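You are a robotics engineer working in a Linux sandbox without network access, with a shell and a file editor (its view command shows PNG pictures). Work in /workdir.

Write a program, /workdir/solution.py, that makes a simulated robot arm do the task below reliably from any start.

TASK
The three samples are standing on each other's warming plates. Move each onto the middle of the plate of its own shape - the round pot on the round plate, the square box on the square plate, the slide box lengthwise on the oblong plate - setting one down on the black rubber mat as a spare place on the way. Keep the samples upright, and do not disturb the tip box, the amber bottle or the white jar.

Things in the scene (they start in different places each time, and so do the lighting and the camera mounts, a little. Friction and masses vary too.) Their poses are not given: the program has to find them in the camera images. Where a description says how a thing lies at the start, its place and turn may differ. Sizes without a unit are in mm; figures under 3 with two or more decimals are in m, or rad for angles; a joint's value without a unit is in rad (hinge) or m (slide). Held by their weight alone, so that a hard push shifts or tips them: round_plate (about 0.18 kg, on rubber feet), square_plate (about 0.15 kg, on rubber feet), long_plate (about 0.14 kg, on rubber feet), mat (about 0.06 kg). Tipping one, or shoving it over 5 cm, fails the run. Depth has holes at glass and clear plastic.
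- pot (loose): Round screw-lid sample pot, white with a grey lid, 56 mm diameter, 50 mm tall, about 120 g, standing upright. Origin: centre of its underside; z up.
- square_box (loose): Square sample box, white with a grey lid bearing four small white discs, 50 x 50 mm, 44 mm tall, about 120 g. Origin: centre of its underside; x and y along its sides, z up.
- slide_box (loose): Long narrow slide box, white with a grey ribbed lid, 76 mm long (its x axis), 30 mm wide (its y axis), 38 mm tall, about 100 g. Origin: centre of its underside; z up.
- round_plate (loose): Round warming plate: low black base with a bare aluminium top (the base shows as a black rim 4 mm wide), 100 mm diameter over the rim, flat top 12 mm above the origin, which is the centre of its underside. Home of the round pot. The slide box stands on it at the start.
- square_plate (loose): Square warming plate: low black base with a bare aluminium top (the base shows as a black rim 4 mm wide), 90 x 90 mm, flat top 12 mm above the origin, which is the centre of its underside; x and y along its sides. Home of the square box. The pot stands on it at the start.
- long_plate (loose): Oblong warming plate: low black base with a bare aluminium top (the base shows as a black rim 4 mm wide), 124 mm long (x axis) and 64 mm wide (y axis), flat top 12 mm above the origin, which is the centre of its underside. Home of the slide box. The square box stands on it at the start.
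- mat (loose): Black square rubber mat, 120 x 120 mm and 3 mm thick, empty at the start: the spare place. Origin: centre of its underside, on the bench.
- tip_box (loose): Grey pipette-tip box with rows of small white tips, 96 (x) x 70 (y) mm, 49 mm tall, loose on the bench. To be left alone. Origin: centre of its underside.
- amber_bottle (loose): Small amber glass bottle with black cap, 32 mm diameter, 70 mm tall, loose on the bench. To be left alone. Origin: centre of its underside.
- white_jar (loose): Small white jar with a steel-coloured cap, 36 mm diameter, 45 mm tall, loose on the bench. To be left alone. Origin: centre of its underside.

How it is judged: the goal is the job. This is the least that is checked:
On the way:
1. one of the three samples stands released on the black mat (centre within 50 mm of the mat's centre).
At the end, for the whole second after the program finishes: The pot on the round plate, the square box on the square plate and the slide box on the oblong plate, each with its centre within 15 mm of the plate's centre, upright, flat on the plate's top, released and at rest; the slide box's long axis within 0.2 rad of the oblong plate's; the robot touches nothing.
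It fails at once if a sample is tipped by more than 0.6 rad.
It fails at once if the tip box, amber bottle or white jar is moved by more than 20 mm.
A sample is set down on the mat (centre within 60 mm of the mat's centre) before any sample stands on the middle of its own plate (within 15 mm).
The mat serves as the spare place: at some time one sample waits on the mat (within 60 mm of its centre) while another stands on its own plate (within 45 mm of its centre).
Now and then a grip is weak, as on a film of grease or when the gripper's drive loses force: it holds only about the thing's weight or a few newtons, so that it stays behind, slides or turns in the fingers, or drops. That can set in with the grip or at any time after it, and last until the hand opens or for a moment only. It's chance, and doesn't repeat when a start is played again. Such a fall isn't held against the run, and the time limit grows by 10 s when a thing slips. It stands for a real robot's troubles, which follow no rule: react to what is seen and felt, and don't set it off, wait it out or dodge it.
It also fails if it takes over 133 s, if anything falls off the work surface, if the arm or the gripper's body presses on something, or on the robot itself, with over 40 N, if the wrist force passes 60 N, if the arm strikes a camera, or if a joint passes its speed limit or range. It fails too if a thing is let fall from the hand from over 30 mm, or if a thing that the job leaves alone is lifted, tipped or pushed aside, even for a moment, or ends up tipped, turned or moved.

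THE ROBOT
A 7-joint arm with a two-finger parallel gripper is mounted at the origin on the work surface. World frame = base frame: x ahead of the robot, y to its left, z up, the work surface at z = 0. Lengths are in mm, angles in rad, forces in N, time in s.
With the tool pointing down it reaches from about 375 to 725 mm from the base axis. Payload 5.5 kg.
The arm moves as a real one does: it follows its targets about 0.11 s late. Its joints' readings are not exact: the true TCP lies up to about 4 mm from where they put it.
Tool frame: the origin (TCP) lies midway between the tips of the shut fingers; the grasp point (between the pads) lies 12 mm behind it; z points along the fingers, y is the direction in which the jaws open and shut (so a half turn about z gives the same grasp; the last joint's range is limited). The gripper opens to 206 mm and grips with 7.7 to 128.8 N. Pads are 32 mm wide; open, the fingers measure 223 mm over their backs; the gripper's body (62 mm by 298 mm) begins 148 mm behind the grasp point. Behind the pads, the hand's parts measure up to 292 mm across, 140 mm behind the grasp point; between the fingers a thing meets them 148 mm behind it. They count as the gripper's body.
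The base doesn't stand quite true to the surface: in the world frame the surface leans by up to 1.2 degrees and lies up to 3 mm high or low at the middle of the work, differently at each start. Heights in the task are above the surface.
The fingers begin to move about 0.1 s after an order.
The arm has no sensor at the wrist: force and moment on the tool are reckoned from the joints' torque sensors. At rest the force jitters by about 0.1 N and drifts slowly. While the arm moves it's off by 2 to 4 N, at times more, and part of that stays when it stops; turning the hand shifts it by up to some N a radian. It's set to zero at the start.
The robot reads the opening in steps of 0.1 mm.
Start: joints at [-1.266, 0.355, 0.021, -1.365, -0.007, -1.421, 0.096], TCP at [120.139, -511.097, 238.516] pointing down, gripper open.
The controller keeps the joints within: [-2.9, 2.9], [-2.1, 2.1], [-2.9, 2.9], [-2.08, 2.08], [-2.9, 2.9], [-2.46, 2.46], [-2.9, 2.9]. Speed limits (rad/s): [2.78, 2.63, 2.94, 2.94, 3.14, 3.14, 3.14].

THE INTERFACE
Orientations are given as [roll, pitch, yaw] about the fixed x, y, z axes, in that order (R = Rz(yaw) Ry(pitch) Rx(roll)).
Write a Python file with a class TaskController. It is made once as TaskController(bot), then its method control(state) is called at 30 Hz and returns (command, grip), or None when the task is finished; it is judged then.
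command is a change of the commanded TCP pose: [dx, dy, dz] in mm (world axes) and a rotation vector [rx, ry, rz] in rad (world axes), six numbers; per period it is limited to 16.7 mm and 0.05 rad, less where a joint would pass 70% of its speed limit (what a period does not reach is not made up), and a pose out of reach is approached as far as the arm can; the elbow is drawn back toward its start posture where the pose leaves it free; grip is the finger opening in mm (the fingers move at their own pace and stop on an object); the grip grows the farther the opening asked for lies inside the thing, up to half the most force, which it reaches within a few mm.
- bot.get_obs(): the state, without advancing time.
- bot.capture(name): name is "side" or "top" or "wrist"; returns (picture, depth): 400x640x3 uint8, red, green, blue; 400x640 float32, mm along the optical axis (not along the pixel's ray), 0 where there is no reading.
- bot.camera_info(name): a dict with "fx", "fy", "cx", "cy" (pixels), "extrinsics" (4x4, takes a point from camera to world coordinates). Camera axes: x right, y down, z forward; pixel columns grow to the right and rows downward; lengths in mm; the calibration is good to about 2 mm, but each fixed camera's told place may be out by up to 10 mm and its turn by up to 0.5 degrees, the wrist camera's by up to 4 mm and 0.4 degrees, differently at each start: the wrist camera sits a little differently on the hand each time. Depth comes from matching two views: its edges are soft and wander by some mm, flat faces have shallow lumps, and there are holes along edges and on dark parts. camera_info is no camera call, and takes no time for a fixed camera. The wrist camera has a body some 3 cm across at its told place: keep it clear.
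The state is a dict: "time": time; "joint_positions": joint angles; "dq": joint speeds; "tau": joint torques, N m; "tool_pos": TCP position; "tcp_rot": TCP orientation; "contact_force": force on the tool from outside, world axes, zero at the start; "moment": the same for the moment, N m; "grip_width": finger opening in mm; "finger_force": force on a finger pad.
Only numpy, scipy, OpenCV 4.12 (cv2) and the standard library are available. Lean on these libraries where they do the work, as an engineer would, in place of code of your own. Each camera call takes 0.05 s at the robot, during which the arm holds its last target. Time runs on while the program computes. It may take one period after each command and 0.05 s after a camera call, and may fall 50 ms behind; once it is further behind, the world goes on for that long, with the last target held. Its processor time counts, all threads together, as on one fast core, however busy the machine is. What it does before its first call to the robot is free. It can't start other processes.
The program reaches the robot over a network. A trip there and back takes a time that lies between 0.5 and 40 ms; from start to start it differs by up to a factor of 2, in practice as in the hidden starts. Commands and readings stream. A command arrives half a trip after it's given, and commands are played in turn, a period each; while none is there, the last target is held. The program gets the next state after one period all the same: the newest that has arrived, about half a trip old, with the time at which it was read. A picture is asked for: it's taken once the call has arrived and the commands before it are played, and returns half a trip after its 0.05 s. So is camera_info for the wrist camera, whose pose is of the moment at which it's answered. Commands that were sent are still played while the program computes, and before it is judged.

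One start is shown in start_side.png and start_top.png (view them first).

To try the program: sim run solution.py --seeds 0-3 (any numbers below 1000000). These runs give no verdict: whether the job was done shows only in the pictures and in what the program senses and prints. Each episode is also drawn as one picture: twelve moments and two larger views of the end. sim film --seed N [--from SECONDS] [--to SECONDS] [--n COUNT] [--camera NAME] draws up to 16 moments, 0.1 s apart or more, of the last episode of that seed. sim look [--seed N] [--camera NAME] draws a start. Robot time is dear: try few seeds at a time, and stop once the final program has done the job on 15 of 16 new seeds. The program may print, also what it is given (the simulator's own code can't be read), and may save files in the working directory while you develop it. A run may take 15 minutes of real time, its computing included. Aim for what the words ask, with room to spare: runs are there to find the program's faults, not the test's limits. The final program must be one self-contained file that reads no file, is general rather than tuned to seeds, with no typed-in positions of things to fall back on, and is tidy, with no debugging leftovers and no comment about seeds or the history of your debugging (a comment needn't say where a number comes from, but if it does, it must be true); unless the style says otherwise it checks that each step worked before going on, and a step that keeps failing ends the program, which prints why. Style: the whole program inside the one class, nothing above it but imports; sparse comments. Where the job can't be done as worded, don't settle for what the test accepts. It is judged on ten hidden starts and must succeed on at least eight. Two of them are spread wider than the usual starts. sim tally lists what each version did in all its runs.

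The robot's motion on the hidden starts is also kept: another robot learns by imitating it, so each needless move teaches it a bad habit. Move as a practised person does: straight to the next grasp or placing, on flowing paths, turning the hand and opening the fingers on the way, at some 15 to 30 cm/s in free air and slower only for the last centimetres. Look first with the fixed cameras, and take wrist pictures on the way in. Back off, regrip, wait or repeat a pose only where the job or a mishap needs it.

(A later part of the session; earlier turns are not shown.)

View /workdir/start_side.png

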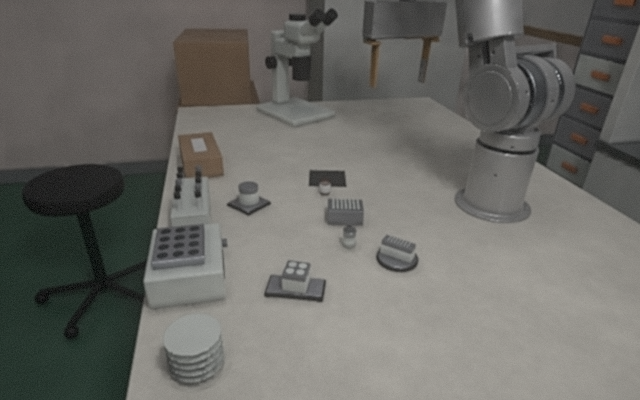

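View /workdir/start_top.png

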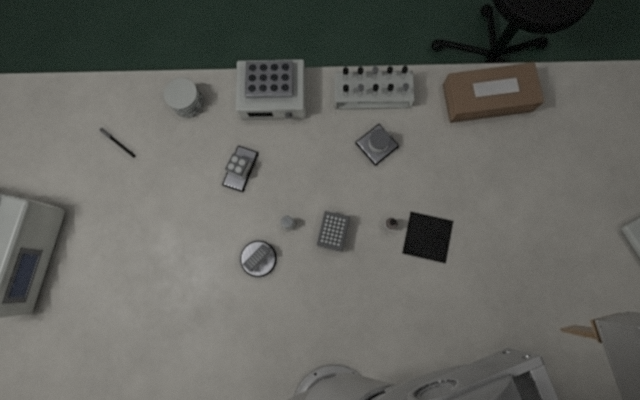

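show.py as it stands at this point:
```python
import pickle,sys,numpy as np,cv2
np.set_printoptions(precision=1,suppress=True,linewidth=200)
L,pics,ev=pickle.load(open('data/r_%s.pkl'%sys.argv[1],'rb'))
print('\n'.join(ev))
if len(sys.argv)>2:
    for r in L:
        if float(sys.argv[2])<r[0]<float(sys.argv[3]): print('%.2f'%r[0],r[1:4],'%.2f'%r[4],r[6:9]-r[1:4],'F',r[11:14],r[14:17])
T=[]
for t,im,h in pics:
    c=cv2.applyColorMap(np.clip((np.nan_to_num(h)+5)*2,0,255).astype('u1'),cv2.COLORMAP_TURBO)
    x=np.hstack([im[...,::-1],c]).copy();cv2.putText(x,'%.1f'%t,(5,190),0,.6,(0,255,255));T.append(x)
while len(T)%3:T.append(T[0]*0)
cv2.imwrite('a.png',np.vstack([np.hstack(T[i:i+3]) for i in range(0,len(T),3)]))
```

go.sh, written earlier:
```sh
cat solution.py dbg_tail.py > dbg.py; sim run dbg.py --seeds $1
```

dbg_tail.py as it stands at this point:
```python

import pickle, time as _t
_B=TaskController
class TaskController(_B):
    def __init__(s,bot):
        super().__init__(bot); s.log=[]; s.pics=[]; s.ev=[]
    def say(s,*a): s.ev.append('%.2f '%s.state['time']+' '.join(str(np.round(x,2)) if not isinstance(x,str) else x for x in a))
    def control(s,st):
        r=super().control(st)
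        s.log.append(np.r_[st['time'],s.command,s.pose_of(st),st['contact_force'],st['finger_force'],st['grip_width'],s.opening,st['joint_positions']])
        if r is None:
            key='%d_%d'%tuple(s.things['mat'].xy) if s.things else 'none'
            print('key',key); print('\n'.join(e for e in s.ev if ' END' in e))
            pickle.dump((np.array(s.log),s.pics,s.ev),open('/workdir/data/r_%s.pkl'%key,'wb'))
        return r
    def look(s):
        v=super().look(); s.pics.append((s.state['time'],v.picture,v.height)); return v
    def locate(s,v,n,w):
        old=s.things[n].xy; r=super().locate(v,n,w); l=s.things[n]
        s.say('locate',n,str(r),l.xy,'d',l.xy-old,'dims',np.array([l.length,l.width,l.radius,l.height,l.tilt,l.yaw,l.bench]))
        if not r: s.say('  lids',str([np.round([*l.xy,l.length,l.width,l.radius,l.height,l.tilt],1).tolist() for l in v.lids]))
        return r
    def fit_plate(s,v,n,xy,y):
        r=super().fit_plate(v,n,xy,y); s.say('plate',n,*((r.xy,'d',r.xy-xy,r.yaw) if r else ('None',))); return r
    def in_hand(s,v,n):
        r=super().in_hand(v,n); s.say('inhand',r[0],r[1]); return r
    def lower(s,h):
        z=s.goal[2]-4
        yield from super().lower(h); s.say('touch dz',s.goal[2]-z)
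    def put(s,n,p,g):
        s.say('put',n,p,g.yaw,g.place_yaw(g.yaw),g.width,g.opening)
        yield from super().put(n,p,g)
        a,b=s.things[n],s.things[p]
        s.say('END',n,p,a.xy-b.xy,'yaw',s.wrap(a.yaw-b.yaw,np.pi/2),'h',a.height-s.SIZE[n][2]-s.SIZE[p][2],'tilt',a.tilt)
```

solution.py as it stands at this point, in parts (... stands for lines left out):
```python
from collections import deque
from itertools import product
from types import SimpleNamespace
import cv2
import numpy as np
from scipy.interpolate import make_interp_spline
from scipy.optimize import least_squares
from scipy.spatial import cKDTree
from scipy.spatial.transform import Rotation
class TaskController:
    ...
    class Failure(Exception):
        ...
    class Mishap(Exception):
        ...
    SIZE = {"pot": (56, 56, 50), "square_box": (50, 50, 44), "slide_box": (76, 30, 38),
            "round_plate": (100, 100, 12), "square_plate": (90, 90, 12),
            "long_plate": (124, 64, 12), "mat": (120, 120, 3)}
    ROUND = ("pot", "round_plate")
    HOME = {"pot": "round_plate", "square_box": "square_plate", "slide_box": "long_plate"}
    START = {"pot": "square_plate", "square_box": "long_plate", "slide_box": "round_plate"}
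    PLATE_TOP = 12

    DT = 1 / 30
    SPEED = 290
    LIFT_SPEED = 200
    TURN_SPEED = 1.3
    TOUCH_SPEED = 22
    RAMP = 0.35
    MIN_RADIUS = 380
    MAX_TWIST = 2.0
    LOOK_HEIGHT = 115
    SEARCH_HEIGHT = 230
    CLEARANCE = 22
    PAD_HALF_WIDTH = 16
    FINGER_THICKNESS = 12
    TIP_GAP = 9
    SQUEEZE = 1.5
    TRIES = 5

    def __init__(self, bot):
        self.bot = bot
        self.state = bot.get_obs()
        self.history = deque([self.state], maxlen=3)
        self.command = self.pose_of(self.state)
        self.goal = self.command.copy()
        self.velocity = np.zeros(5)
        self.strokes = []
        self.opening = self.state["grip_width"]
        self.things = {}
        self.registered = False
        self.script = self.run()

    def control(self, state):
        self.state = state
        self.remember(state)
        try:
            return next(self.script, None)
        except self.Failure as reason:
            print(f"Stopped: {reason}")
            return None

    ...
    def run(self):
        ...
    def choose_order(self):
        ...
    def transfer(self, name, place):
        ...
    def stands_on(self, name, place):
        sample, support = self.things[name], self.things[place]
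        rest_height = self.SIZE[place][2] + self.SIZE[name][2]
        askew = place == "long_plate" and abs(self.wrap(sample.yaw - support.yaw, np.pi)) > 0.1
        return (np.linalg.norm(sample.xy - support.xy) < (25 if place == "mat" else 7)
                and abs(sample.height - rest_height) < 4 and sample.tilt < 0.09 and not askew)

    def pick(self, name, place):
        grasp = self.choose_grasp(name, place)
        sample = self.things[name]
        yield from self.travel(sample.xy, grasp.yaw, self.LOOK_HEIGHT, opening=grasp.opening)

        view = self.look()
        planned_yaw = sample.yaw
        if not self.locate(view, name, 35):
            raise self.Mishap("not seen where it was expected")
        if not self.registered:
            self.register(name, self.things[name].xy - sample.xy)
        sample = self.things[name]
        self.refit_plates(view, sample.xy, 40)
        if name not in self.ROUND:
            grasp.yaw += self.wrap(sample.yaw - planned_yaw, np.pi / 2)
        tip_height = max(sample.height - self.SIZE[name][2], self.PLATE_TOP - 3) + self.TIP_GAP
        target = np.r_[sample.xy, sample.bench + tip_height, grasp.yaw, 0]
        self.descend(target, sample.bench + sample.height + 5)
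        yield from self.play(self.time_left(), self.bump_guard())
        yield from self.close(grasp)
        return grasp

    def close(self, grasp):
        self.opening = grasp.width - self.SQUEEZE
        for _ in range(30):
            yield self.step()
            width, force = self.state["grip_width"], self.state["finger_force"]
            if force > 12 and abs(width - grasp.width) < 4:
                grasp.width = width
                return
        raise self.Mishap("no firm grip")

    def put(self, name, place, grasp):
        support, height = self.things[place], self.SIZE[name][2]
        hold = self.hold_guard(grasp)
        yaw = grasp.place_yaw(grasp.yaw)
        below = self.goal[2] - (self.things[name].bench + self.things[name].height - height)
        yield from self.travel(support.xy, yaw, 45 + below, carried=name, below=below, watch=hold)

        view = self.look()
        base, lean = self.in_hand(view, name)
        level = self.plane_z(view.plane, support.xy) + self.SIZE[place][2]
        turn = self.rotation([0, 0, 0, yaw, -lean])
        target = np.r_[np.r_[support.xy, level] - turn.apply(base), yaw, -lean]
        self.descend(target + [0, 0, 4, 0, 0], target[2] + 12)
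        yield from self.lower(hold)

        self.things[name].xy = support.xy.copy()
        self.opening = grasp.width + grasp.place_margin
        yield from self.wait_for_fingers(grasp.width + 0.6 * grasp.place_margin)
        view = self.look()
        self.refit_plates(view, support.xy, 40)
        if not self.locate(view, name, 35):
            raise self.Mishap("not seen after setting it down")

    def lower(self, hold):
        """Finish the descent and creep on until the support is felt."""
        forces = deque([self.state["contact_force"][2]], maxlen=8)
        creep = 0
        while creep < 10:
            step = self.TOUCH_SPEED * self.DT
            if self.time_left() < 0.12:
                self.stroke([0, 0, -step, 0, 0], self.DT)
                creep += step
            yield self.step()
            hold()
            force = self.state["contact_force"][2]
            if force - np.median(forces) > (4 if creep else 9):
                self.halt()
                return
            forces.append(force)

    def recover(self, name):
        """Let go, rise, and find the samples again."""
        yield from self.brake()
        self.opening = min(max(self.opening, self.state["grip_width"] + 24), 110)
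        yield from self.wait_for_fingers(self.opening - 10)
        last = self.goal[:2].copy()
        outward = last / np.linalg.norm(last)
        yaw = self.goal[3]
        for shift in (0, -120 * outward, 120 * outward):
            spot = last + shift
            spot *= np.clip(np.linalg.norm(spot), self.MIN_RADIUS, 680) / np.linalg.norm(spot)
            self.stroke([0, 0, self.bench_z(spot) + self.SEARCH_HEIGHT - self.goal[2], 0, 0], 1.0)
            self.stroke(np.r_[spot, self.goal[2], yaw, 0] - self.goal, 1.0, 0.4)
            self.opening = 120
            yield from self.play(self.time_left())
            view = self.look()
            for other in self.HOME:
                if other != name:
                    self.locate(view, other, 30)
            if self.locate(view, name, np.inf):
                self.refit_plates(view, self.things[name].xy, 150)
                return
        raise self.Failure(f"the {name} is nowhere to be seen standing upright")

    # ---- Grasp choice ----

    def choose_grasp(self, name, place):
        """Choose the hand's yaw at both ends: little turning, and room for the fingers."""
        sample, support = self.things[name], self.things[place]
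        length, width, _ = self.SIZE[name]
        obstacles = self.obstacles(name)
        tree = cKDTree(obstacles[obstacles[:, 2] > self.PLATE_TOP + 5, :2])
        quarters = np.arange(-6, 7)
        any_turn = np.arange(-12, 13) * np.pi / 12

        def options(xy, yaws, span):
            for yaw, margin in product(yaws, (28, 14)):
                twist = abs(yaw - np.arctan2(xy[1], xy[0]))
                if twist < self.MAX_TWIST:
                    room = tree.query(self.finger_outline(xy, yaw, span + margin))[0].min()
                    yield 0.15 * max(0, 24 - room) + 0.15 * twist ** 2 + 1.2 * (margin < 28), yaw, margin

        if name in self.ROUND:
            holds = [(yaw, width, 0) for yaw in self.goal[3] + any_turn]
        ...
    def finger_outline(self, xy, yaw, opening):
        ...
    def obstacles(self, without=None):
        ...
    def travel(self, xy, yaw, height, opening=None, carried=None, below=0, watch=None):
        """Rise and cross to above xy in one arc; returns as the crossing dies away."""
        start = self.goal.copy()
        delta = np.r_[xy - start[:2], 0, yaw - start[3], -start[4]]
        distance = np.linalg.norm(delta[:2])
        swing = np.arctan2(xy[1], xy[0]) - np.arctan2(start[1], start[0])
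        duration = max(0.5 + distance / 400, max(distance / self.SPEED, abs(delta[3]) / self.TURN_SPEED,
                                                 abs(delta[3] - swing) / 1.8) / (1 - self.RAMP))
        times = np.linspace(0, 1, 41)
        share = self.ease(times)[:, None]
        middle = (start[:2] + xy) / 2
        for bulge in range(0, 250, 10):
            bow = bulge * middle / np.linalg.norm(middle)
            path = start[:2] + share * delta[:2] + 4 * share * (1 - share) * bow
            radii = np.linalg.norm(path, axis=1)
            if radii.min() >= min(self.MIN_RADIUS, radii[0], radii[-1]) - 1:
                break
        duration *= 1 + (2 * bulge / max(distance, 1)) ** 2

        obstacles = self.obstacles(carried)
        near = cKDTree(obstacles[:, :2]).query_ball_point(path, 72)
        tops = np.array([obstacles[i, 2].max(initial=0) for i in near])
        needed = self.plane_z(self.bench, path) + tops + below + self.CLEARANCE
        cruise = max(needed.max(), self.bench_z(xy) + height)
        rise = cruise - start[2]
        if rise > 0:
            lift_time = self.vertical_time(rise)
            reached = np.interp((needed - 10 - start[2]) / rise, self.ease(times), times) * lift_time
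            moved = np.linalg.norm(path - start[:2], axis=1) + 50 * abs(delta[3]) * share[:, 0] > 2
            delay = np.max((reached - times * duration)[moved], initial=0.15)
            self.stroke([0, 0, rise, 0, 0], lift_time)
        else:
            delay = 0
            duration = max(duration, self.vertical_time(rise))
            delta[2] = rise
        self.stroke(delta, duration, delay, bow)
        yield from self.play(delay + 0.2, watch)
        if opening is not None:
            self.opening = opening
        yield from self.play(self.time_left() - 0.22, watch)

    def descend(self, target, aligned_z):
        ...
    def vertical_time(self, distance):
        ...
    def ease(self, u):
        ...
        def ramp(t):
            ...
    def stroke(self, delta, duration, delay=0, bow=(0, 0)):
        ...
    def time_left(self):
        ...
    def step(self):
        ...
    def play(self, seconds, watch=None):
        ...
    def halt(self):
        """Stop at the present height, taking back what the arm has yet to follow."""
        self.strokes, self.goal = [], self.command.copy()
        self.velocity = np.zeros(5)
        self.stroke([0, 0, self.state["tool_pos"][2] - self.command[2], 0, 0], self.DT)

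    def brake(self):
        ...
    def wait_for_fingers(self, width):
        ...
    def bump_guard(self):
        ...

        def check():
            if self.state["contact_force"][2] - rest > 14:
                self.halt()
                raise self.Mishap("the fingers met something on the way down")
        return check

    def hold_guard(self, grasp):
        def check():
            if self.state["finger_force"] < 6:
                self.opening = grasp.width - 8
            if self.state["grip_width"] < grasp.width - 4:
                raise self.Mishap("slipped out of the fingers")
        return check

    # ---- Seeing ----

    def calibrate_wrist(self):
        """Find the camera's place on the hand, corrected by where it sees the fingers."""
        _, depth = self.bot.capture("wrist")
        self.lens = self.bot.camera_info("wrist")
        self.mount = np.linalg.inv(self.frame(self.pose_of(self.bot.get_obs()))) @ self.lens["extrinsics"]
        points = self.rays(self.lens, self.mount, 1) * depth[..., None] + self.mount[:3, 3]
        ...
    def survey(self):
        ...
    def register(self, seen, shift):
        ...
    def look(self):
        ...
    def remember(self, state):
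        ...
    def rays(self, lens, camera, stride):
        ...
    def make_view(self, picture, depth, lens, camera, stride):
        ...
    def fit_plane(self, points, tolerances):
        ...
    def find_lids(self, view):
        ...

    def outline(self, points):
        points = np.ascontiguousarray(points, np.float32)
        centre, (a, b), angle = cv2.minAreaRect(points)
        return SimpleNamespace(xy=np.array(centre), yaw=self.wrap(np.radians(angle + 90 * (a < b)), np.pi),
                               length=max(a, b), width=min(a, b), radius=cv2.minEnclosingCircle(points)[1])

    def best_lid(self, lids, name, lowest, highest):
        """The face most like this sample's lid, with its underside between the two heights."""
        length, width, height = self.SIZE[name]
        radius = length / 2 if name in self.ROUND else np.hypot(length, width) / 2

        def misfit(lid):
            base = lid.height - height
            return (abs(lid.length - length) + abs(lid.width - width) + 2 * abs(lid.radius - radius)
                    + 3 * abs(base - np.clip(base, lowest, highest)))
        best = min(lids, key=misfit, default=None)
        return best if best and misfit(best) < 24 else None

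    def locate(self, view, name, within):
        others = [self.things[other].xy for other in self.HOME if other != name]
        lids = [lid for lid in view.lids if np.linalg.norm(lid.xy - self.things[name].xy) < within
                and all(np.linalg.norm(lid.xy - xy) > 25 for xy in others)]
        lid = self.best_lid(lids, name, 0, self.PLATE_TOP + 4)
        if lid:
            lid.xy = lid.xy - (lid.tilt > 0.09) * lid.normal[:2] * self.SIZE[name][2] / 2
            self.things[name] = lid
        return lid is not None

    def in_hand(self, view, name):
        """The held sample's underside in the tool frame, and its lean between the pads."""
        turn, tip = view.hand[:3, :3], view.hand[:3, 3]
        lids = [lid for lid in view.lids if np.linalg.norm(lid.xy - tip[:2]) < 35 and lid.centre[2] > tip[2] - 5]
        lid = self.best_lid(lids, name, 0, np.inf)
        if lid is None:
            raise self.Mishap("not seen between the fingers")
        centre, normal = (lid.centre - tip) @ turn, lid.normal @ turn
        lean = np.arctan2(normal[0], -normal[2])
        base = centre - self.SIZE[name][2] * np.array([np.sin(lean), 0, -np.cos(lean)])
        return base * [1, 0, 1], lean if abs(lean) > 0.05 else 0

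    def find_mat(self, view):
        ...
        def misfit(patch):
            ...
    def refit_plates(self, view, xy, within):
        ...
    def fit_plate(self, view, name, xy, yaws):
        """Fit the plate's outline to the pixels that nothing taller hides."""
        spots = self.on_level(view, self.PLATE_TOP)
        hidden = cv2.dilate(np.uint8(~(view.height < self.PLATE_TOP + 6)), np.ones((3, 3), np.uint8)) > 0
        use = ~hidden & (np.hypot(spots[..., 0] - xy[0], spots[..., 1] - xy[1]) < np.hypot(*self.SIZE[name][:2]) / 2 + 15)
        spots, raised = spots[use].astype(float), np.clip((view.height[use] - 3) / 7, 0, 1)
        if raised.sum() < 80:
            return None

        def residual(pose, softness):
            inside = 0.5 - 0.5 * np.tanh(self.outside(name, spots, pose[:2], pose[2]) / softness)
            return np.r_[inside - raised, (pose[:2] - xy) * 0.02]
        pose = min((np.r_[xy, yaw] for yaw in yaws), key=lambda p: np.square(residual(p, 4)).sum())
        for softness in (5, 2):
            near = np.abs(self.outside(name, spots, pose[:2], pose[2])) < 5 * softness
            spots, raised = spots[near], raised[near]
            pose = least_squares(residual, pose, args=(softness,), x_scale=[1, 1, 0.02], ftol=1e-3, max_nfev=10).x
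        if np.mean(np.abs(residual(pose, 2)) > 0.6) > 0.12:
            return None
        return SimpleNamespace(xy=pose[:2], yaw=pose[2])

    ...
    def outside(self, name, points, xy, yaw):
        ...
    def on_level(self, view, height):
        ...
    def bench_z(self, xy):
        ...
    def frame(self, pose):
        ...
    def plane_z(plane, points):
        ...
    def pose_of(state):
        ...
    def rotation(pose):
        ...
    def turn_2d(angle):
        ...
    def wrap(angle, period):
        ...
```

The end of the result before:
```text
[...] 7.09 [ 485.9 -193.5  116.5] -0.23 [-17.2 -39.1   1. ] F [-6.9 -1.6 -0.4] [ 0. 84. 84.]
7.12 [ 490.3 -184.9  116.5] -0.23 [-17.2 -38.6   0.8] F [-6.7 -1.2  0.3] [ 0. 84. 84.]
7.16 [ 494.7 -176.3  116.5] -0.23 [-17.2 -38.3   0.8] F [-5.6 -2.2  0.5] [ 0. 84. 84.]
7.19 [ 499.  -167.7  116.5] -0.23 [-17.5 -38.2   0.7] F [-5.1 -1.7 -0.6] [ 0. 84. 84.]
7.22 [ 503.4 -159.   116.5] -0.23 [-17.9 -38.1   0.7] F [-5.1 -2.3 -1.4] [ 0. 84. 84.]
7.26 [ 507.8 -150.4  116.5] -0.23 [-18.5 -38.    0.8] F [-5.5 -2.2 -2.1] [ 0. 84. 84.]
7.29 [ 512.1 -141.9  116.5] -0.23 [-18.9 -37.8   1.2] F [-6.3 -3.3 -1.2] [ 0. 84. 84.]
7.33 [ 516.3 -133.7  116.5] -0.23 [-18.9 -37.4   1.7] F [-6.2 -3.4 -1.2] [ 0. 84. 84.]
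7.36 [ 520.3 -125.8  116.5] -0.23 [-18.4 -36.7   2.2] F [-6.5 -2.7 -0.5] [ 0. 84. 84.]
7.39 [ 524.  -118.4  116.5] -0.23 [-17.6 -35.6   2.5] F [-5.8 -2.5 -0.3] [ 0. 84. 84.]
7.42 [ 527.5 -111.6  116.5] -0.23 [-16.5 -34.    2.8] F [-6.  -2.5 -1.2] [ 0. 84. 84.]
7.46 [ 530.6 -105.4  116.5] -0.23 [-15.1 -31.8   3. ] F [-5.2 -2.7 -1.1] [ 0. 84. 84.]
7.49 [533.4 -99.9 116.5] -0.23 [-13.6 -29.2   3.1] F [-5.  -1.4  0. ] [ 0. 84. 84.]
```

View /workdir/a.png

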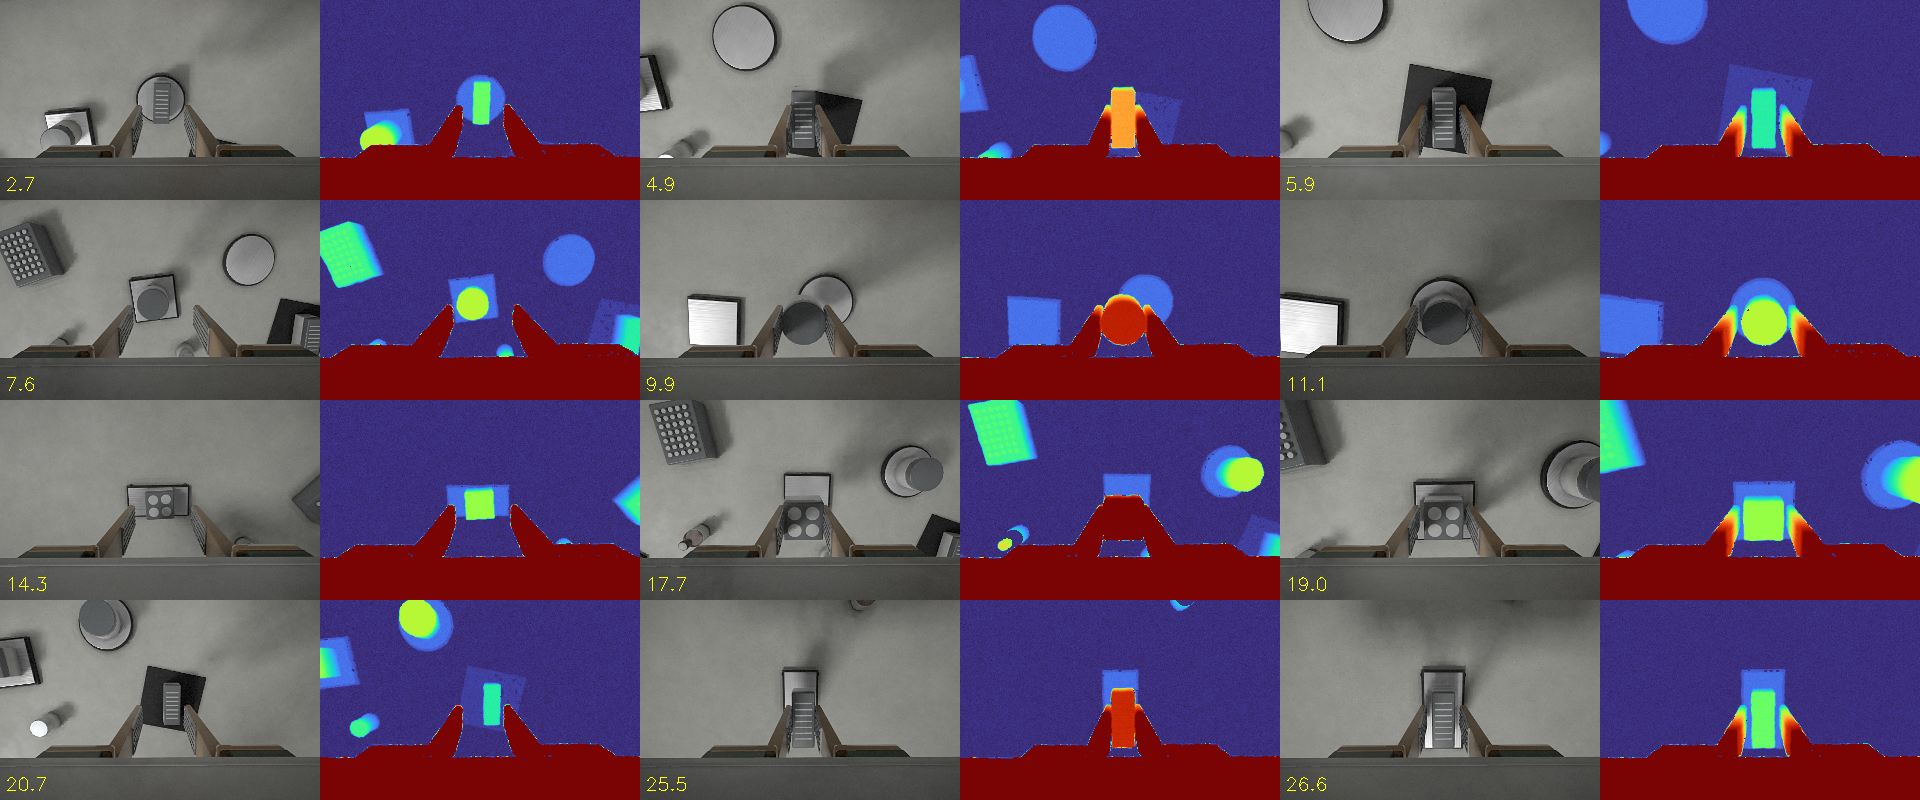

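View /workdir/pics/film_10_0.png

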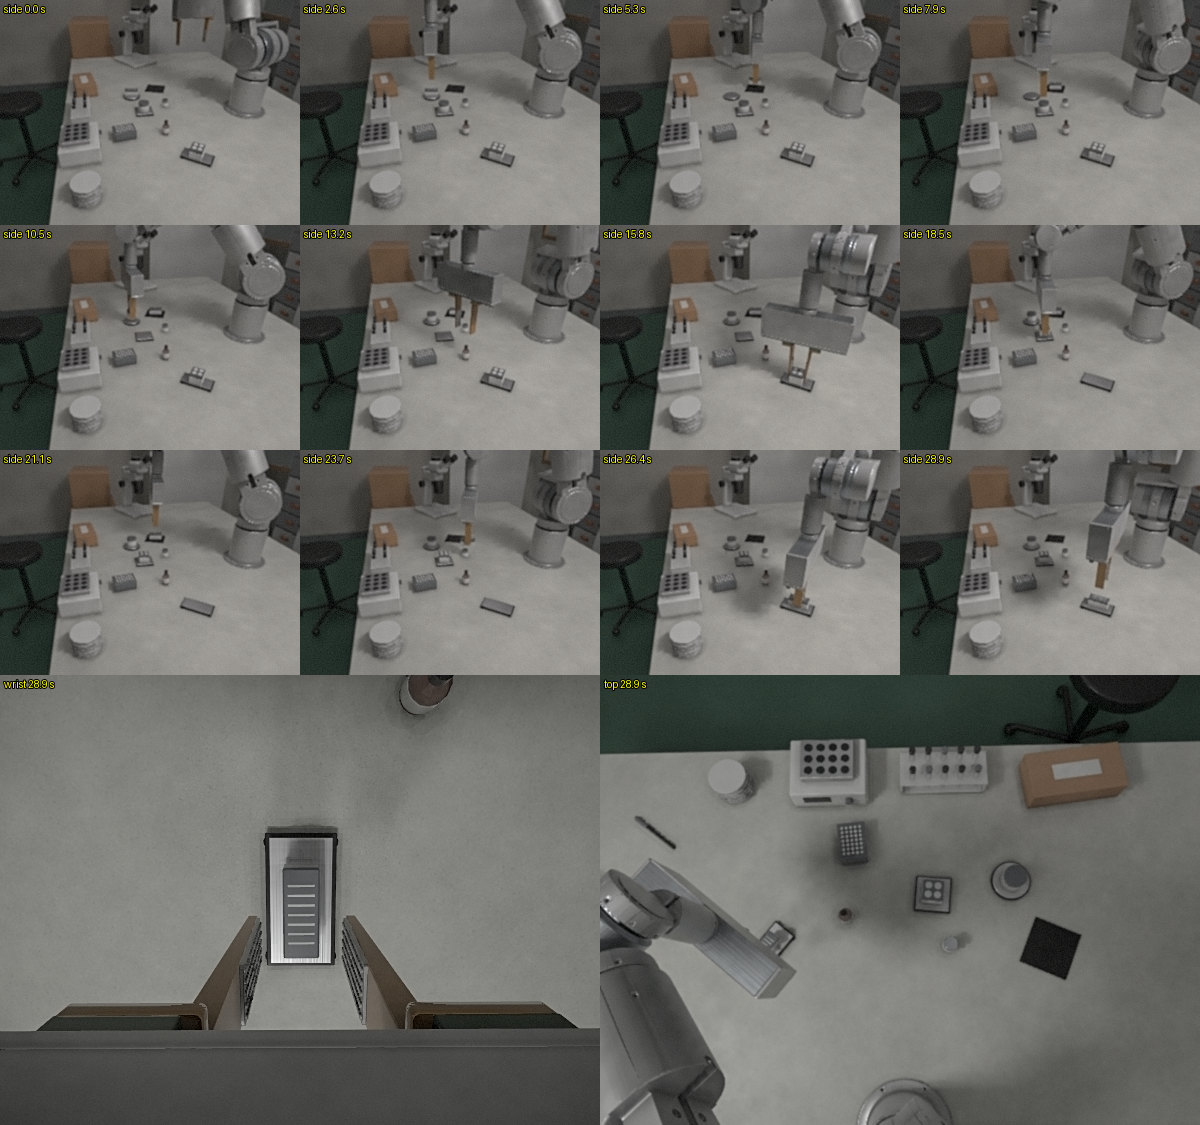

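```bash
cd /workdir; cat > f.py <<'E'
import pickle,sys,numpy as np
np.set_printoptions(precision=1,suppress=True,linewidth=200)
L,pics,ev=pickle.load(open('data/r_%s.pkl'%sys.argv[1],'rb'))
F=np.linalg.norm(L[:,11:14],axis=1); m=np.convolve(F>14,np.ones(13),'same')>0
for r in L[m]: print('%.2f'%r[0],r[1:4],'%.2f'%r[4],r[6:9]-r[1:4],'F',r[11:14],r[14:17])
print(L[::6,14].round())
E
python3 f.py 402_-365
```

```text
10.65 [ 567.9 -278.1   20.7] 0.03 [-2.  -0.8  4.8] F [-5.9 -3.1 -1. ] [41.2 55.4 54.5]
10.68 [ 567.9 -278.1   20. ] 0.03 [-2.2 -1.2  3.6] F [-5.7 -3.  -1. ] [41.2 55.4 54.5]
10.72 [ 567.9 -278.1   19.2] 0.03 [-2.2 -1.4  2.9] F [-6.1 -2.9 -0.3] [41.2 55.4 54.5]
10.75 [ 567.9 -278.1   18.5] 0.03 [-1.9 -1.6  2.7] F [-6.4 -2.7 -0.4] [41.2 55.4 54.5]
10.78 [ 567.9 -278.1   17.8] 0.03 [-1.5 -1.7  2.8] F [-6.5 -2.6 -0.1] [41.2 55.4 54.5]
10.82 [ 567.9 -278.1   17. ] 0.03 [-0.9 -1.8  3.1] F [-6.7 -2.4  2.5] [41.3 55.4 54.5]
10.85 [ 567.9 -278.1   20. ] 0.03 [-0.4 -2.   0. ] F [-9.1 -1.4 22.1] [41.9 55.4 77.6]
10.88 [ 567.9 -278.1   20. ] 0.03 [-0.2 -2.2 -0.1] F [-10.1   0.4  28.8] [41.9 55.4 77.6]
10.92 [ 567.9 -278.1   20. ] 0.03 [-0.  -2.3 -0. ] F [-8.9  0.  25.4] [41.8 55.4 77.6]
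10.95 [ 567.9 -278.1   20. ] 0.03 [-0.  -2.3 -0. ] F [-6.6 -2.7 21.8] [41.9 55.4 77.6]
10.98 [ 567.9 -278.1   20. ] 0.03 [-0.3 -2.1 -0.1] F [-8.3 -1.5 -0.9] [ 0.  57.4 77.6]
11.02 [ 567.9 -278.1   20. ] 0.03 [-0.2 -2.  -0.1] F [-5.1 -3.   2.5] [ 0.  62.5 77.6]
11.05 [ 567.9 -278.1   20. ] 0.03 [-0.2 -1.7 -0.2] F [-6.5 -2.6  0.7] [ 0.  69.2 77.6]
11.15 [ 567.9 -278.1   20.6] 0.03 [-0.2 -1.1 -0.8] F [-6.7 -2.9  0.4] [ 0.  76.6 77.6]
11.18 [ 567.9 -278.1   22. ] 0.03 [-0.2 -0.9 -2.2] F [-6.9 -3.   0.1] [ 0.  77.1 77.6]
11.22 [ 567.9 -278.1   24.6] 0.03 [-0.2 -0.9 -4.8] F [-6.9 -3.   0.1] [ 0.  77.4 77.6]
18.57 [537.3 -82.5  23.7] -0.12 [-2.2  0.5  5.7] F [-5.5 -2.1 -1. ] [56.3 49.9 48.5]
18.60 [537.3 -82.5  23. ] -0.12 [-2.4  0.6  4. ] F [-5.8 -2.5 -1.6] [56.3 49.9 48.5]
18.63 [537.3 -82.5  22.2] -0.12 [-2.3  0.7  3. ] F [-6.2 -2.  -1.9] [56.3 49.9 48.5]
18.67 [537.3 -82.5  21.5] -0.12 [-1.9  0.8  2.7] F [-6.5 -1.9 -1.7] [56.3 49.9 48.5]
18.70 [537.3 -82.5  20.8] -0.12 [-1.3  0.9  2.8] F [-6.5 -2.1 -1.3] [56.3 49.9 48.5]
18.73 [537.3 -82.5  20. ] -0.12 [-0.6  1.   3.2] F [-7.3 -1.9  0.9] [56.4 49.9 48.5]
18.77 [537.3 -82.5  23. ] -0.12 [0.  1.1 0. ] F [-10.3  -1.8  19.7] [56.3 49.9 71.9]
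18.80 [537.3 -82.5  23. ] -0.12 [ 0.3  1.  -0.1] F [-12.7   1.9  36.3] [56.1 49.9 71.9]
18.83 [537.3 -82.5  23. ] -0.12 [ 0.4  0.9 -0.2] F [-12.5   3.6  44.9] [56.  49.8 71.9]
18.87 [537.3 -82.5  23. ] -0.12 [ 0.5  0.8 -0.3] F [-11.9   3.8  47.1] [56.  49.8 71.9]
18.90 [537.3 -82.5  23. ] -0.12 [ 0.3  0.8 -0.6] F [-8.9 -1.6 -3.7] [ 0.  51.7 71.9]
18.93 [537.3 -82.5  23. ] -0.12 [ 0.4  0.8 -0.6] F [-5.4 -1.7  0.6] [ 0.  56.8 71.9]
18.97 [537.3 -82.5  23.1] -0.12 [ 0.4  0.9 -0.9] F [-5.1 -2.2  0.9] [ 0.  63.6 71.9]
19.07 [537.3 -82.5  23.8] -0.12 [-0.2  0.7 -2.1] F [-5.7 -2.4 -0.2] [ 0.  70.8 71.9]
19.10 [537.3 -82.5  25.4] -0.12 [-0.5  0.6 -3.9] F [-5.4 -2.1 -0.1] [ 0.  71.4 71.9]
19.13 [537.3 -82.5  28.3] -0.12 [-0.7  0.4 -6.9] F [-5.6 -2.  -0.5] [ 0.  71.6 71.9]
[ 0.  0.  0.  0.  0.  0.  0.  0.  0.  0.  0.  0.  0.  0.  0.  0.  0.  0.  0. 57. 57. 57. 32. 32. 32. 32. 32. 32.  0.  0.  0.  0.  0.  0.  0.  0.  0.  0.  0.  0.  0.  0.  0. 41. 41. 41. 41. 41. 41.
 41. 41. 41. 42.  0.  0.  0.  0.  0.  0.  0.  0.  0.  0.  0.  0.  0.  0.  0.  0.  0.  0.  0.  0.  0.  0. 56. 56. 56. 56. 56. 56. 56. 56. 56. 56. 56. 56. 56. 56. 56. 56. 56.  0.  0.  0.  0.  0.  0.
  0.  0.  0.  0.  0.  0.  0.  0. 56. 34. 32. 32. 32. 32. 32. 32. 32. 32. 32. 32. 32. 32. 32. 32. 32. 32. 32. 32. 32. 32. 32.  0.  0.  0.  0.  0.]
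```

```bash
cd /workdir; python3 - <<'E'
s=open('solution.py').read()
def rep(a,b):
    global s
    assert s.count(a)==1,a
    s=s.replace(a,b)
def block(a,b,new):
    global s
    i=s.index(a);j=s.index(b,i);s=s[:i]+new+s[j:]
rep("TOUCH_SPEED = 22","TOUCH_SPEED = 9")
rep("LOOK_HEIGHT = 115","LOOK_HEIGHT = 120")
rep("CLEARANCE = 22","CLEARANCE = 30")
rep("    SQUEEZE = 1.5\n","    FIRM_SQUEEZE = 1.5\n    LIGHT_SQUEEZE = 0.35\n")
rep("        self.registered = False\n","        self.registered = False\n        self.last_held = None\n")
block("    def pick(","    # ---- Grasp choice",'''    def pick(self, name, place):
        grasp = self.choose_grasp(name, place)
        expected = self.things[name]
        length, width, height = self.SIZE[name]
        # Until the cameras are registered, wider fingers keep the sample in view.
        yield from self.travel(expected.xy, grasp.yaw, self.LOOK_HEIGHT,
                               opening=grasp.opening + (0 if self.registered else 40))
        view = self.look()
        seen = self.locate(view, name, 35)
        if not seen or self.things[name].length < length - 3 or self.things[name].width < width - 3:
            yield from self.play(self.time_left() + 0.1)
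            view = self.look()
            if not self.locate(view, name, 35):
                raise self.Mishap("not seen where it was expected")
        sample = self.things[name]
        if not self.registered:
            self.register(name, sample.xy - expected.xy)
        self.refit_plates(view, sample.xy, 40)

        if name not in self.ROUND:
            grasp.yaw += self.wrap(sample.yaw - expected.yaw, np.pi / 2)
        tip_height = max(sample.height - height, self.PLATE_TOP - 3) + self.TIP_GAP
        self.opening = grasp.opening
        self.descend(np.r_[sample.xy, sample.bench + tip_height, grasp.yaw, 0], sample.centre[2] + 5)
        yield from self.play(self.time_left() - 0.1, self.bump_guard())
        yield from self.close(grasp)
        return grasp

    def close(self, grasp):
        self.opening = grasp.width - self.FIRM_SQUEEZE
        for _ in range(30):
            yield self.step()
            width, force = self.state["grip_width"], self.state["finger_force"]
            if force > 12 and abs(width - grasp.width) < 4:
                grasp.width = width
                return
        raise self.Mishap("no firm grip")

    def put(self, name, place, grasp):
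        sample, support = self.things[name], self.things[place]
        hold = self.hold_guard(grasp)
        yaw = grasp.place_yaw(grasp.yaw)
        below = self.goal[2] - sample.centre[2] + self.SIZE[name][2]
        yield from self.travel(support.xy, yaw, 45 + below, carried=name, below=below, watch=hold)

        view = self.look()
        held = self.in_hand(view, name)
        # Unseen, it may hang lower than it was gripped, and the support is felt for from higher up.
        base, lean = held or (np.array([0, 0, below]), 0)
        doubt = 1.8 if held else 30
        level = self.plane_z(view.plane, support.xy) + self.SIZE[place][2]
        turn = self.rotation([0, 0, 0, yaw, -lean])
        target = np.r_[np.r_[support.xy, level + doubt] - turn.apply(base), yaw, -lean]
        self.descend(target, target[2] + 10)
        yield from self.lower(grasp, hold, doubt + 4)

        sample.xy = support.xy.copy()
        self.opening = grasp.width + grasp.place_margin
        yield from self.wait_for_fingers(grasp.width + 0.5 * grasp.place_margin)
        view = self.look()
        self.refit_plates(view, support.xy, 40)
        if not self.locate(view, name, 35):
            raise self.Mishap("not seen after setting it down")

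    def lower(self, grasp, hold, reach):
        """Finish the descent and creep on until the support is felt."""
        forces = deque([self.state["contact_force"][2]], maxlen=7)
        floor = self.goal[2] - reach
        while self.goal[2] > floor:
            if self.time_left() < 0.06:
                self.stroke([0, 0, -self.TOUCH_SPEED * self.DT, 0, 0], self.DT)
            # A light grip gives way if the sample lands sooner than expected.
            if self.command[2] < floor + 36 and self.state["finger_force"] > 30:
                self.opening = self.state["grip_width"] - self.LIGHT_SQUEEZE
            yield self.step()
            hold()
            force = self.state["contact_force"][2]
            if force - np.median(forces) > (2.5 if self.time_left() == 0 else 8):
                self.halt()
                return
            forces.append(force)

    def recover(self, name):
        """Open, rise, and find the samples again, starting where the sample was last felt."""
        yield from self.brake()
        self.opening = min(max(self.opening, self.state["grip_width"] + 24), 110)
        yield from self.wait_for_fingers(self.opening - 16)
        last = self.goal[:2].copy() if self.last_held is None else self.last_held
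        self.last_held = None
        radius = np.linalg.norm(last)
        for outward, height in ((0, self.LOOK_HEIGHT), (0, self.SEARCH_HEIGHT),
                                (-120, self.SEARCH_HEIGHT), (120, self.SEARCH_HEIGHT)):
            spot = last / radius * np.clip(radius + outward, self.MIN_RADIUS, 700)
            rise = max(self.bench_z(spot) + height - self.goal[2], 0)
            lift_time = self.vertical_time(rise)
            self.stroke([0, 0, rise, 0, 0], lift_time)
            self.stroke(np.r_[spot - self.goal[:2], 0, 0, -self.goal[4]],
                        0.5 + np.linalg.norm(spot - self.goal[:2]) / 250, 0.6 * lift_time)
            yield from self.play(0.6 * lift_time)
            self.opening = max(self.opening, self.SIZE[name][1] + 28)
            yield from self.play(self.time_left())
            view = self.look()
            for other in self.HOME:
                if other != name:
                    self.locate(view, other, 40, whole=True)
            if self.locate(view, name, np.inf):
                self.refit_plates(view, self.things[name].xy, 150)
                return
        raise self.Failure(f"the {name} is nowhere to be seen standing upright")

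''')
rep("""        cruise = max(needed.max()""","""        if carried:
            # Cross only once the fingertips are above the lid's old place, in case it stayed behind.
            needed = np.maximum(needed, self.things[carried].centre[2] + 10)
        cruise = max(needed.max()""")
rep("self.time_left() - 0.22","self.time_left() - 0.17")
rep('''self.state["tool_pos"][2] - self.command[2], 0, 0]''','''self.state["tool_pos"][2] + 0.3 - self.command[2], 0, 0]''')
block("    def hold_guard","    # ---- Seeing",'''    def hold_guard(self, grasp):
        def check():
            if self.state["finger_force"] > 6:
                self.last_held = self.state["tool_pos"][:2]
                return
            self.opening = grasp.width - 10
            if self.state["grip_width"] < grasp.width - 4:
                raise self.Mishap("slipped out of the fingers")
        return check

''')
rep("        sample.xy = support.xy.copy()\n","        sample.xy, self.last_held = support.xy.copy(), None\n")
rep("def best_lid(self, lids, name, lowest, highest):","def best_lid(self, lids, name, lowest, highest, tolerance=24):")
rep("misfit(best) < 24","misfit(best) < tolerance")
rep("def locate(self, view, name, within):","def locate(self, view, name, within, whole=False):")
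rep("self.best_lid(lids, name, 0, self.PLATE_TOP + 4)","self.best_lid(lids, name, 0, self.PLATE_TOP + 4, 10 if whole else 24)")
rep('''            raise self.Mishap("not seen between the fingers")''','''            return None''')
open('solution.py','w').write(s)
s=open('dbg_tail.py').read()
rep("def locate(s,v,n,w):","def locate(s,v,n,w,whole=False):");rep("super().locate(v,n,w)","super().locate(v,n,w,whole)")
rep("s.say('inhand',r[0],r[1])","s.say('inhand',*(r or ['None END']))")
rep("""lower(s,h):
        z=s.goal[2]-4
        yield from super().lower(h); s.say('touch dz',s.goal[2]-z)""","""lower(s,g,h,r):
        z=s.goal[2]-r+4
        yield from super().lower(g,h,r); s.dz=s.goal[2]-z""")
rep("'tilt',a.tilt)","'tilt',a.tilt,'dz',s.dz,'F',max(l[13] for l in s.log[-12:]))")
s=s.replace("import pickle, time as _t","import pickle\nnp.set_printoptions(suppress=True)")
open('dbg_tail.py','w').write(s)
E
sh go.sh 1-4
```

```text
seed 1: ran (33.38 s, 0.08 s of it while the program computed)
  peaks (forces smoothed over 0.04 s; joint_speed as a share of its limit): {'wrist_N': 35.94, 'joint_speed': 0.3}
  printed:
    Done: each sample stands on its own plate.
    key 521_-366
    8.66 END pot mat [ 2.07 -2.  ] yaw 0.37 h -0.06 tilt 0.0 dz 0.32 F 42.13
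    15.18 END square_box square_plate [ 0.5  -0.69] yaw -0.01 h 0.53 tilt 0.0 dz 1.03 F 9.26
    21.16 END slide_box long_plate [-1.58 -0.52] yaw 0.01 h 0.34 tilt 0.0 dz 1.08 F 23.35
    31.01 END pot round_plate [-0.04 -1.1 ] yaw -0.53 h 0.36 tilt 0.0 dz 0.93 F 6.49
seed 2: ran (23.73 s, 0.06 s of it while the program computed)
  peaks (forces smoothed over 0.04 s; joint_speed as a share of its limit): {'wrist_N': 42.28, 'joint_speed': 0.33}
  printed:
    Done: each sample stands on its own plate.
    key 546_146
    6.97 END slide_box mat [-0.06 -1.06] yaw 0.57 h -0.22 tilt 0.0 dz 0.25 F 36.48
    12.02 END pot round_plate [ 1.13 -1.75] yaw -0.65 h 0.27 tilt 0.0 dz 0.4 F 48.72
    16.41 END square_box square_plate [-1.67 -4.1 ] yaw 0.0 h 0.35 tilt 0.0 dz 0.91 F 6.39
    21.36 END slide_box long_plate [-0.22 -0.79] yaw -0.01 h -0.08 tilt 0.01 dz 0.94 F 4.36
seed 3: ran (27.56 s, 0.07 s of it while the program computed)
  peaks (forces smoothed over 0.04 s; joint_speed as a share of its limit): {'wrist_N': 37.64, 'joint_speed': 0.44}
  printed:
    Done: each sample stands on its own plate.
    key 508_-176
    8.71 END square_box mat [-1.31 -0.65] yaw 0.12 h 0.12 tilt 0.0 dz 0.61 F 48.89
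    14.39 END slide_box long_plate [-1.37  0.32] yaw -0.02 h 0.51 tilt 0.01 dz 1.2 F 18.89
    19.53 END pot round_plate [-0.14  0.48] yaw 0.04 h 0.19 tilt 0.0 dz 0.94 F 40.26
    25.18 END square_box square_plate [-1.81  0.82] yaw -0.01 h 0.51 tilt 0.0 dz 1.3 F 0.32
seed 4: ran (24.62 s, 0.07 s of it while the program computed)
  peaks (forces smoothed over 0.04 s; joint_speed as a share of its limit): {'wrist_N': 46.19, 'joint_speed': 0.48}
  printed:
    Done: each sample stands on its own plate.
    key 560_238
    7.42 END slide_box mat [ 0.53 -0.44] yaw -0.5 h 0.1 tilt 0.01 dz 0.51 F 42.78
    12.62 END pot round_plate [ 2.07 -0.01] yaw -0.05 h 0.42 tilt 0.0 dz 1.12 F 41.8
    17.51 END square_box square_plate [0.24 0.78] yaw 0.01 h 0.5 tilt 0.0 dz 0.98 F 19.83
    22.27 END slide_box long_plate [ 0.28 -0.04] yaw 0.03 h 0.54 tilt 0.0 dz 0.91 F 15.59
seed 1 drawn, picture: /workdir/pics/film_14_1.png
seed 2 drawn, picture: /workdir/pics/film_14_2.png
seed 3 drawn, picture: /workdir/pics/film_14_3.png
seed 4 drawn, picture: /workdir/pics/film_14_4.png
4 run
```

```bash
cd /workdir; python3 show.py 546_146 11.2 12.1 | tail -28;  python3 show.py 560_238 11.8 12.7 | tail -26; python3 show.py 546_146 | head -30
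```

```text
21.36 plate long_plate [464.99   7.83] d [ 0.57 -0.08] 2.63
21.36 locate slide_box True [464.78   7.04] d [ 0.36 -0.87] dims [75.15 29.86 39.8  49.92  0.01 -0.51 -1.09]
21.36 END slide_box long_plate [-0.22 -0.79] yaw -0.01 h -0.08 tilt 0.01 dz 0.94 F 4.36
11.22 [ 435.4 -165.    24.7] -0.62 [ 0.2 -0.4 15.6] F [-0.   0.5 -0.1] [24.8 55.6 55.1]
11.25 [ 435.4 -165.    22. ] -0.62 [-0.7 -0.4 13.9] F [-0.8  0.4 -0.2] [24.  55.6 55.1]
11.28 [ 435.4 -165.    20.1] -0.62 [-1.3 -0.6 11.6] F [-0.3  1.   0.6] [23.9 55.6 55.1]
11.32 [ 435.4 -165.    19. ] -0.62 [-1.7 -0.8  8.9] F [-0.3 -0.5 -0.1] [23.8 55.6 55.1]
11.35 [ 435.4 -165.    18.5] -0.62 [-1.9 -0.9  6.1] F [ 0.1 -0.2 -1. ] [23.8 55.6 55.1]
11.38 [ 435.4 -165.    18.1] -0.62 [-2.2 -1.1  3.7] F [-0.4 -0.7 -1.1] [23.8 55.6 55.1]
11.42 [ 435.4 -165.    17.8] -0.62 [-2.4 -1.2  1.8] F [-0.3 -0.2 -0.9] [23.8 55.6 55.1]
11.45 [ 435.4 -165.    17.5] -0.62 [-2.5 -1.2  0.7] F [-0.9 -0.4 -1.2] [23.8 55.6 55.1]
11.48 [ 435.4 -165.    17.2] -0.62 [-2.4 -1.1  0.2] F [-0.8 -0.5 -0.9] [23.8 55.6 55.1]
11.52 [ 435.4 -165.    16.9] -0.62 [-2.  -1.1  0.3] F [-0.1 -0.6 -0.5] [23.8 55.6 55.1]
11.55 [ 435.4 -165.    16.6] -0.62 [-1.6 -1.1  0.6] F [-0.6 -0.6  0.1] [23.8 55.6 55.1]
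11.58 [ 435.4 -165.    16.3] -0.62 [-1.2 -1.   0.9] F [-0.9 -0.3 -0.8] [23.8 55.6 55.1]
11.62 [ 435.4 -165.    16. ] -0.62 [-0.8 -0.9  1.3] F [-0.9 -0.1 -0.7] [23.8 55.6 55.1]
11.65 [ 435.4 -165.    15.7] -0.62 [-0.5 -0.8  1.6] F [-0.8 -0.3 -0.7] [23.8 55.6 55.1]
11.68 [ 435.4 -165.    15.4] -0.62 [-0.2 -0.7  1.9] F [-0.8 -0.5 -0.8] [23.8 55.6 55.1]
11.72 [ 435.4 -165.    15.1] -0.62 [ 0.1 -0.7  2.2] F [-0.6 -0.6 -0.5] [23.8 55.6 55.1]
11.75 [ 435.4 -165.    14.8] -0.62 [ 0.3 -0.6  2.4] F [-0.5 -0.5 -0.4] [23.8 55.6 55.1]
11.78 [ 435.4 -165.    14.5] -0.62 [ 0.4 -0.6  2.4] F [-0.3 -0.6 -0.3] [23.8 55.6 55.1]
11.82 [ 435.4 -165.    17. ] -0.62 [ 0.4 -0.6 -0.3] F [-3.6  1.3 24.4] [24.2 55.6 77.6]
11.85 [ 435.4 -165.    17. ] -0.62 [ 0.4 -0.6 -0.5] F [-1.   5.4 48.2] [23.7 55.6 77.6]
11.88 [ 435.4 -165.    17. ] -0.62 [ 0.4 -0.6 -0.5] F [ 0.1  4.4 48.7] [23.9 55.6 77.6]
11.92 [ 435.4 -165.    17. ] -0.62 [ 0.4 -0.6 -0.4] F [-1.3  3.7 37.2] [24.  55.6 77.6]
11.95 [ 435.4 -165.    17. ] -0.62 [ 0.3 -0.5 -0.5] F [-1.6  0.1 -0.8] [ 0.  57.5 77.6]
11.98 [ 435.4 -165.    17. ] -0.62 [ 0.3 -0.5 -0.4] F [ 0.7 -0.2  1.4] [ 0.  62.7 77.6]
12.02 [ 435.4 -165.    17.1] -0.62 [ 0.2 -0.5 -0.5] F [ 0.9 -0.6  1.3] [ 0.  69.3 77.6]
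22.27 END slide_box long_plate [ 0.28 -0.04] yaw 0.03 h 0.54 tilt 0.0 dz 0.91 F 15.59
11.82 [ 424.4 -180.3   35.9] -0.08 [ 1.1 -0.9 22.8] F [ 4.6 -0.2 -0. ] [39.8 55.4 55.1]
11.85 [ 424.4 -180.3   31.8] -0.08 [ 1.1 -1.  21.5] F [ 4.5 -0.5  0.2] [39.8 55.4 55.1]
11.88 [ 424.4 -180.3   28.5] -0.08 [ 1.1 -1.1 19.6] F [ 4.  -0.5  0.1] [25.8 55.5 55.1]
11.92 [ 424.4 -180.3   26.2] -0.08 [ 1.  -1.2 16.8] F [ 4.6 -0.5 -0.4] [23.5 55.6 55.1]
11.95 [ 424.4 -180.3   24.7] -0.08 [ 0.7 -1.2 13.5] F [ 4.1 -0.4 -0.8] [23.1 55.6 55.1]
11.98 [ 424.4 -180.3   24. ] -0.08 [ 0.3 -1.   9.9] F [ 4.5  0.1 -1.3] [23.  55.6 55.1]
12.02 [ 424.4 -180.3   23.4] -0.08 [-0.3 -0.8  6.8] F [ 4.6 -0.4 -1.8] [23.  55.6 55.1]
12.05 [ 424.4 -180.3   23.1] -0.08 [-0.9 -0.6  4.3] F [ 4.4 -0.4 -1.9] [23.  55.6 55.1]
12.08 [ 424.4 -180.3   22.8] -0.08 [-1.2 -0.4  2.7] F [ 4.5 -0.3 -2.2] [23.  55.6 55.1]
12.12 [ 424.4 -180.3   22.5] -0.08 [-1.3 -0.4  1.8] F [ 4.5 -0.1 -1.9] [23.  55.6 55.1]
12.15 [ 424.4 -180.3   22.2] -0.08 [-1.  -0.4  1.6] F [ 4.8 -0.1 -1.1] [23.  55.6 55.1]
12.18 [ 424.4 -180.3   21.9] -0.08 [-0.6 -0.5  1.7] F [ 4.6  0.3 -1.1] [23.  55.6 55.1]
12.22 [ 424.4 -180.3   21.6] -0.08 [-0.1 -0.6  2. ] F [ 4.5  0.4 -0.8] [23.  55.6 55.1]
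12.25 [ 424.4 -180.3   21.3] -0.08 [ 0.2 -0.7  2.3] F [ 4.4  0.5 -0.8] [23.  55.6 55.1]
12.28 [ 424.4 -180.3   21. ] -0.08 [ 0.6 -0.7  2.6] F [ 4.5  0.1 -0.7] [23.  55.6 55.1]
12.32 [ 424.4 -180.3   20.7] -0.08 [ 0.8 -0.7  2.9] F [ 4.4  0.3 -0.4] [23.  55.6 55.1]
12.35 [ 424.4 -180.3   20.4] -0.08 [ 1.  -0.7  3. ] F [ 4.3  0.4 -0.2] [23.  55.6 55.1]
12.38 [ 424.4 -180.3   20.1] -0.08 [ 1.1 -0.7  3. ] F [4.3 0.5 0. ] [23.  55.6 55.1]
12.42 [ 424.4 -180.3   23. ] -0.08 [ 1.2 -0.7 -0.3] F [ 4.1  1.  12.5] [22.8 55.6 77.5]
12.45 [ 424.4 -180.3   23. ] -0.08 [ 1.2 -0.8 -0.6] F [ 4.3  2.7 37. ] [22.7 55.6 77.5]
12.48 [ 424.4 -180.3   23. ] -0.08 [ 1.1 -0.8 -0.6] F [ 7.5  5.  41.8] [22.8 55.6 77.5]
12.52 [ 424.4 -180.3   23. ] -0.08 [ 1.2 -0.8 -0.6] F [ 6.3  3.5 32.7] [22.9 55.6 77.5]
12.55 [ 424.4 -180.3   23. ] -0.08 [ 0.9 -0.7 -0.6] F [ 1.8  1.3 -0.1] [ 0.  58.5 77.5]
12.58 [ 424.4 -180.3   23. ] -0.08 [ 0.9 -0.7 -0.6] F [ 2.8  1.1 -0.3] [ 0.  64.3 77.5]
12.62 [ 424.4 -180.3   23.1] -0.08 [ 0.9 -0.7 -0.7] F [5.1 0.6 0.9] [ 0.  70.6 77.5]
0.00 plate square_plate [611.73 -44.57] d [-1.42  2.18] 0.01
0.00 plate long_plate [474.12  10.07] d [ 0.53 -1.24] 2.64
0.00 plate round_plate [ 443.31 -165.7 ] d [ 2.75 -4.19] 0.0
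2.51 locate slide_box True [ 432.91 -162.58] d [-7.65 -1.07] dims [76.59 32.23 39.68 50.3   0.01  0.69 -3.85]
2.51 plate round_plate [ 434.13 -164.16] d [-1.53  2.61] 0.0
3.77 put slide_box mat -0.88 -0.88 75.86 104
5.50 inhand [-0.41  0.    9.45] 0
6.97 locate slide_box True [546.86 144.99] d [-0.06 -1.06] dims [77.56 32.25 40.69 40.78  0.    0.68  0.7 ]
6.97 END slide_box mat [-0.06 -1.06] yaw 0.57 h -0.22 tilt 0.0 dz 0.25 F 36.48
8.22 locate pot True [604.69 -47.98] d [-0.81 -0.16] dims [55.98 54.81 29.07 62.33  0.   -0.89 -1.92]
8.22 plate square_plate [602.91 -48.97] d [-1.17 -3.33] -0.03
9.46 put pot round_plate -0.88 -0.62 55.64 84
10.66 inhand [-1.53  0.    8.41] 0
12.02 plate round_plate [ 433.44 -164.1 ] d [-0.7   0.06] 0.0
12.02 locate pot True [ 434.57 -165.85] d [ 0.44 -1.7 ] dims [56.57 54.66 29.22 62.27  0.   -0.65 -3.85]
12.02 END pot round_plate [ 1.13 -1.75] yaw -0.65 h 0.27 tilt 0.0 dz 0.4 F 48.72
13.18 locate square_box True [464.59   8.49] d [-1.35 -1.74] dims [51.85 50.67 34.66 56.31  0.01 -0.59 -1.42]
13.18 plate long_plate [464.42   7.91] d [-2.05 -1.09] 2.64
14.38 put square_box square_plate -0.59 -0.03 49.86 78
15.34 inhand [0.3  0.   8.59] 0
16.41 plate square_plate [602.91 -46.56] d [-0.    2.41] -0.03
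16.41 locate square_box True [601.24 -50.66] d [-1.68 -1.69] dims [52.14 51.03 34.39 56.35  0.   -0.03 -1.96]
16.41 END square_box square_plate [-1.67 -4.1 ] yaw 0.0 h 0.35 tilt 0.0 dz 0.91 F 6.39
17.67 locate slide_box True [547.17 147.27] d [0.31 2.28] dims [76.95 31.19 40.18 40.86  0.01  0.71  0.64]
18.90 put slide_box long_plate 0.71 -0.5 29.96 58
20.33 inhand [ 1.47  0.   14.99] 0
21.36 plate long_plate [464.99   7.83] d [ 0.57 -0.08] 2.63
21.36 locate slide_box True [464.78   7.04] d [ 0.36 -0.87] dims [75.15 29.86 39.8  49.92  0.01 -0.51 -1.09]
21.36 END slide_box long_plate [-0.22 -0.79] yaw -0.01 h -0.08 tilt 0.01 dz 0.94 F 4.36
```

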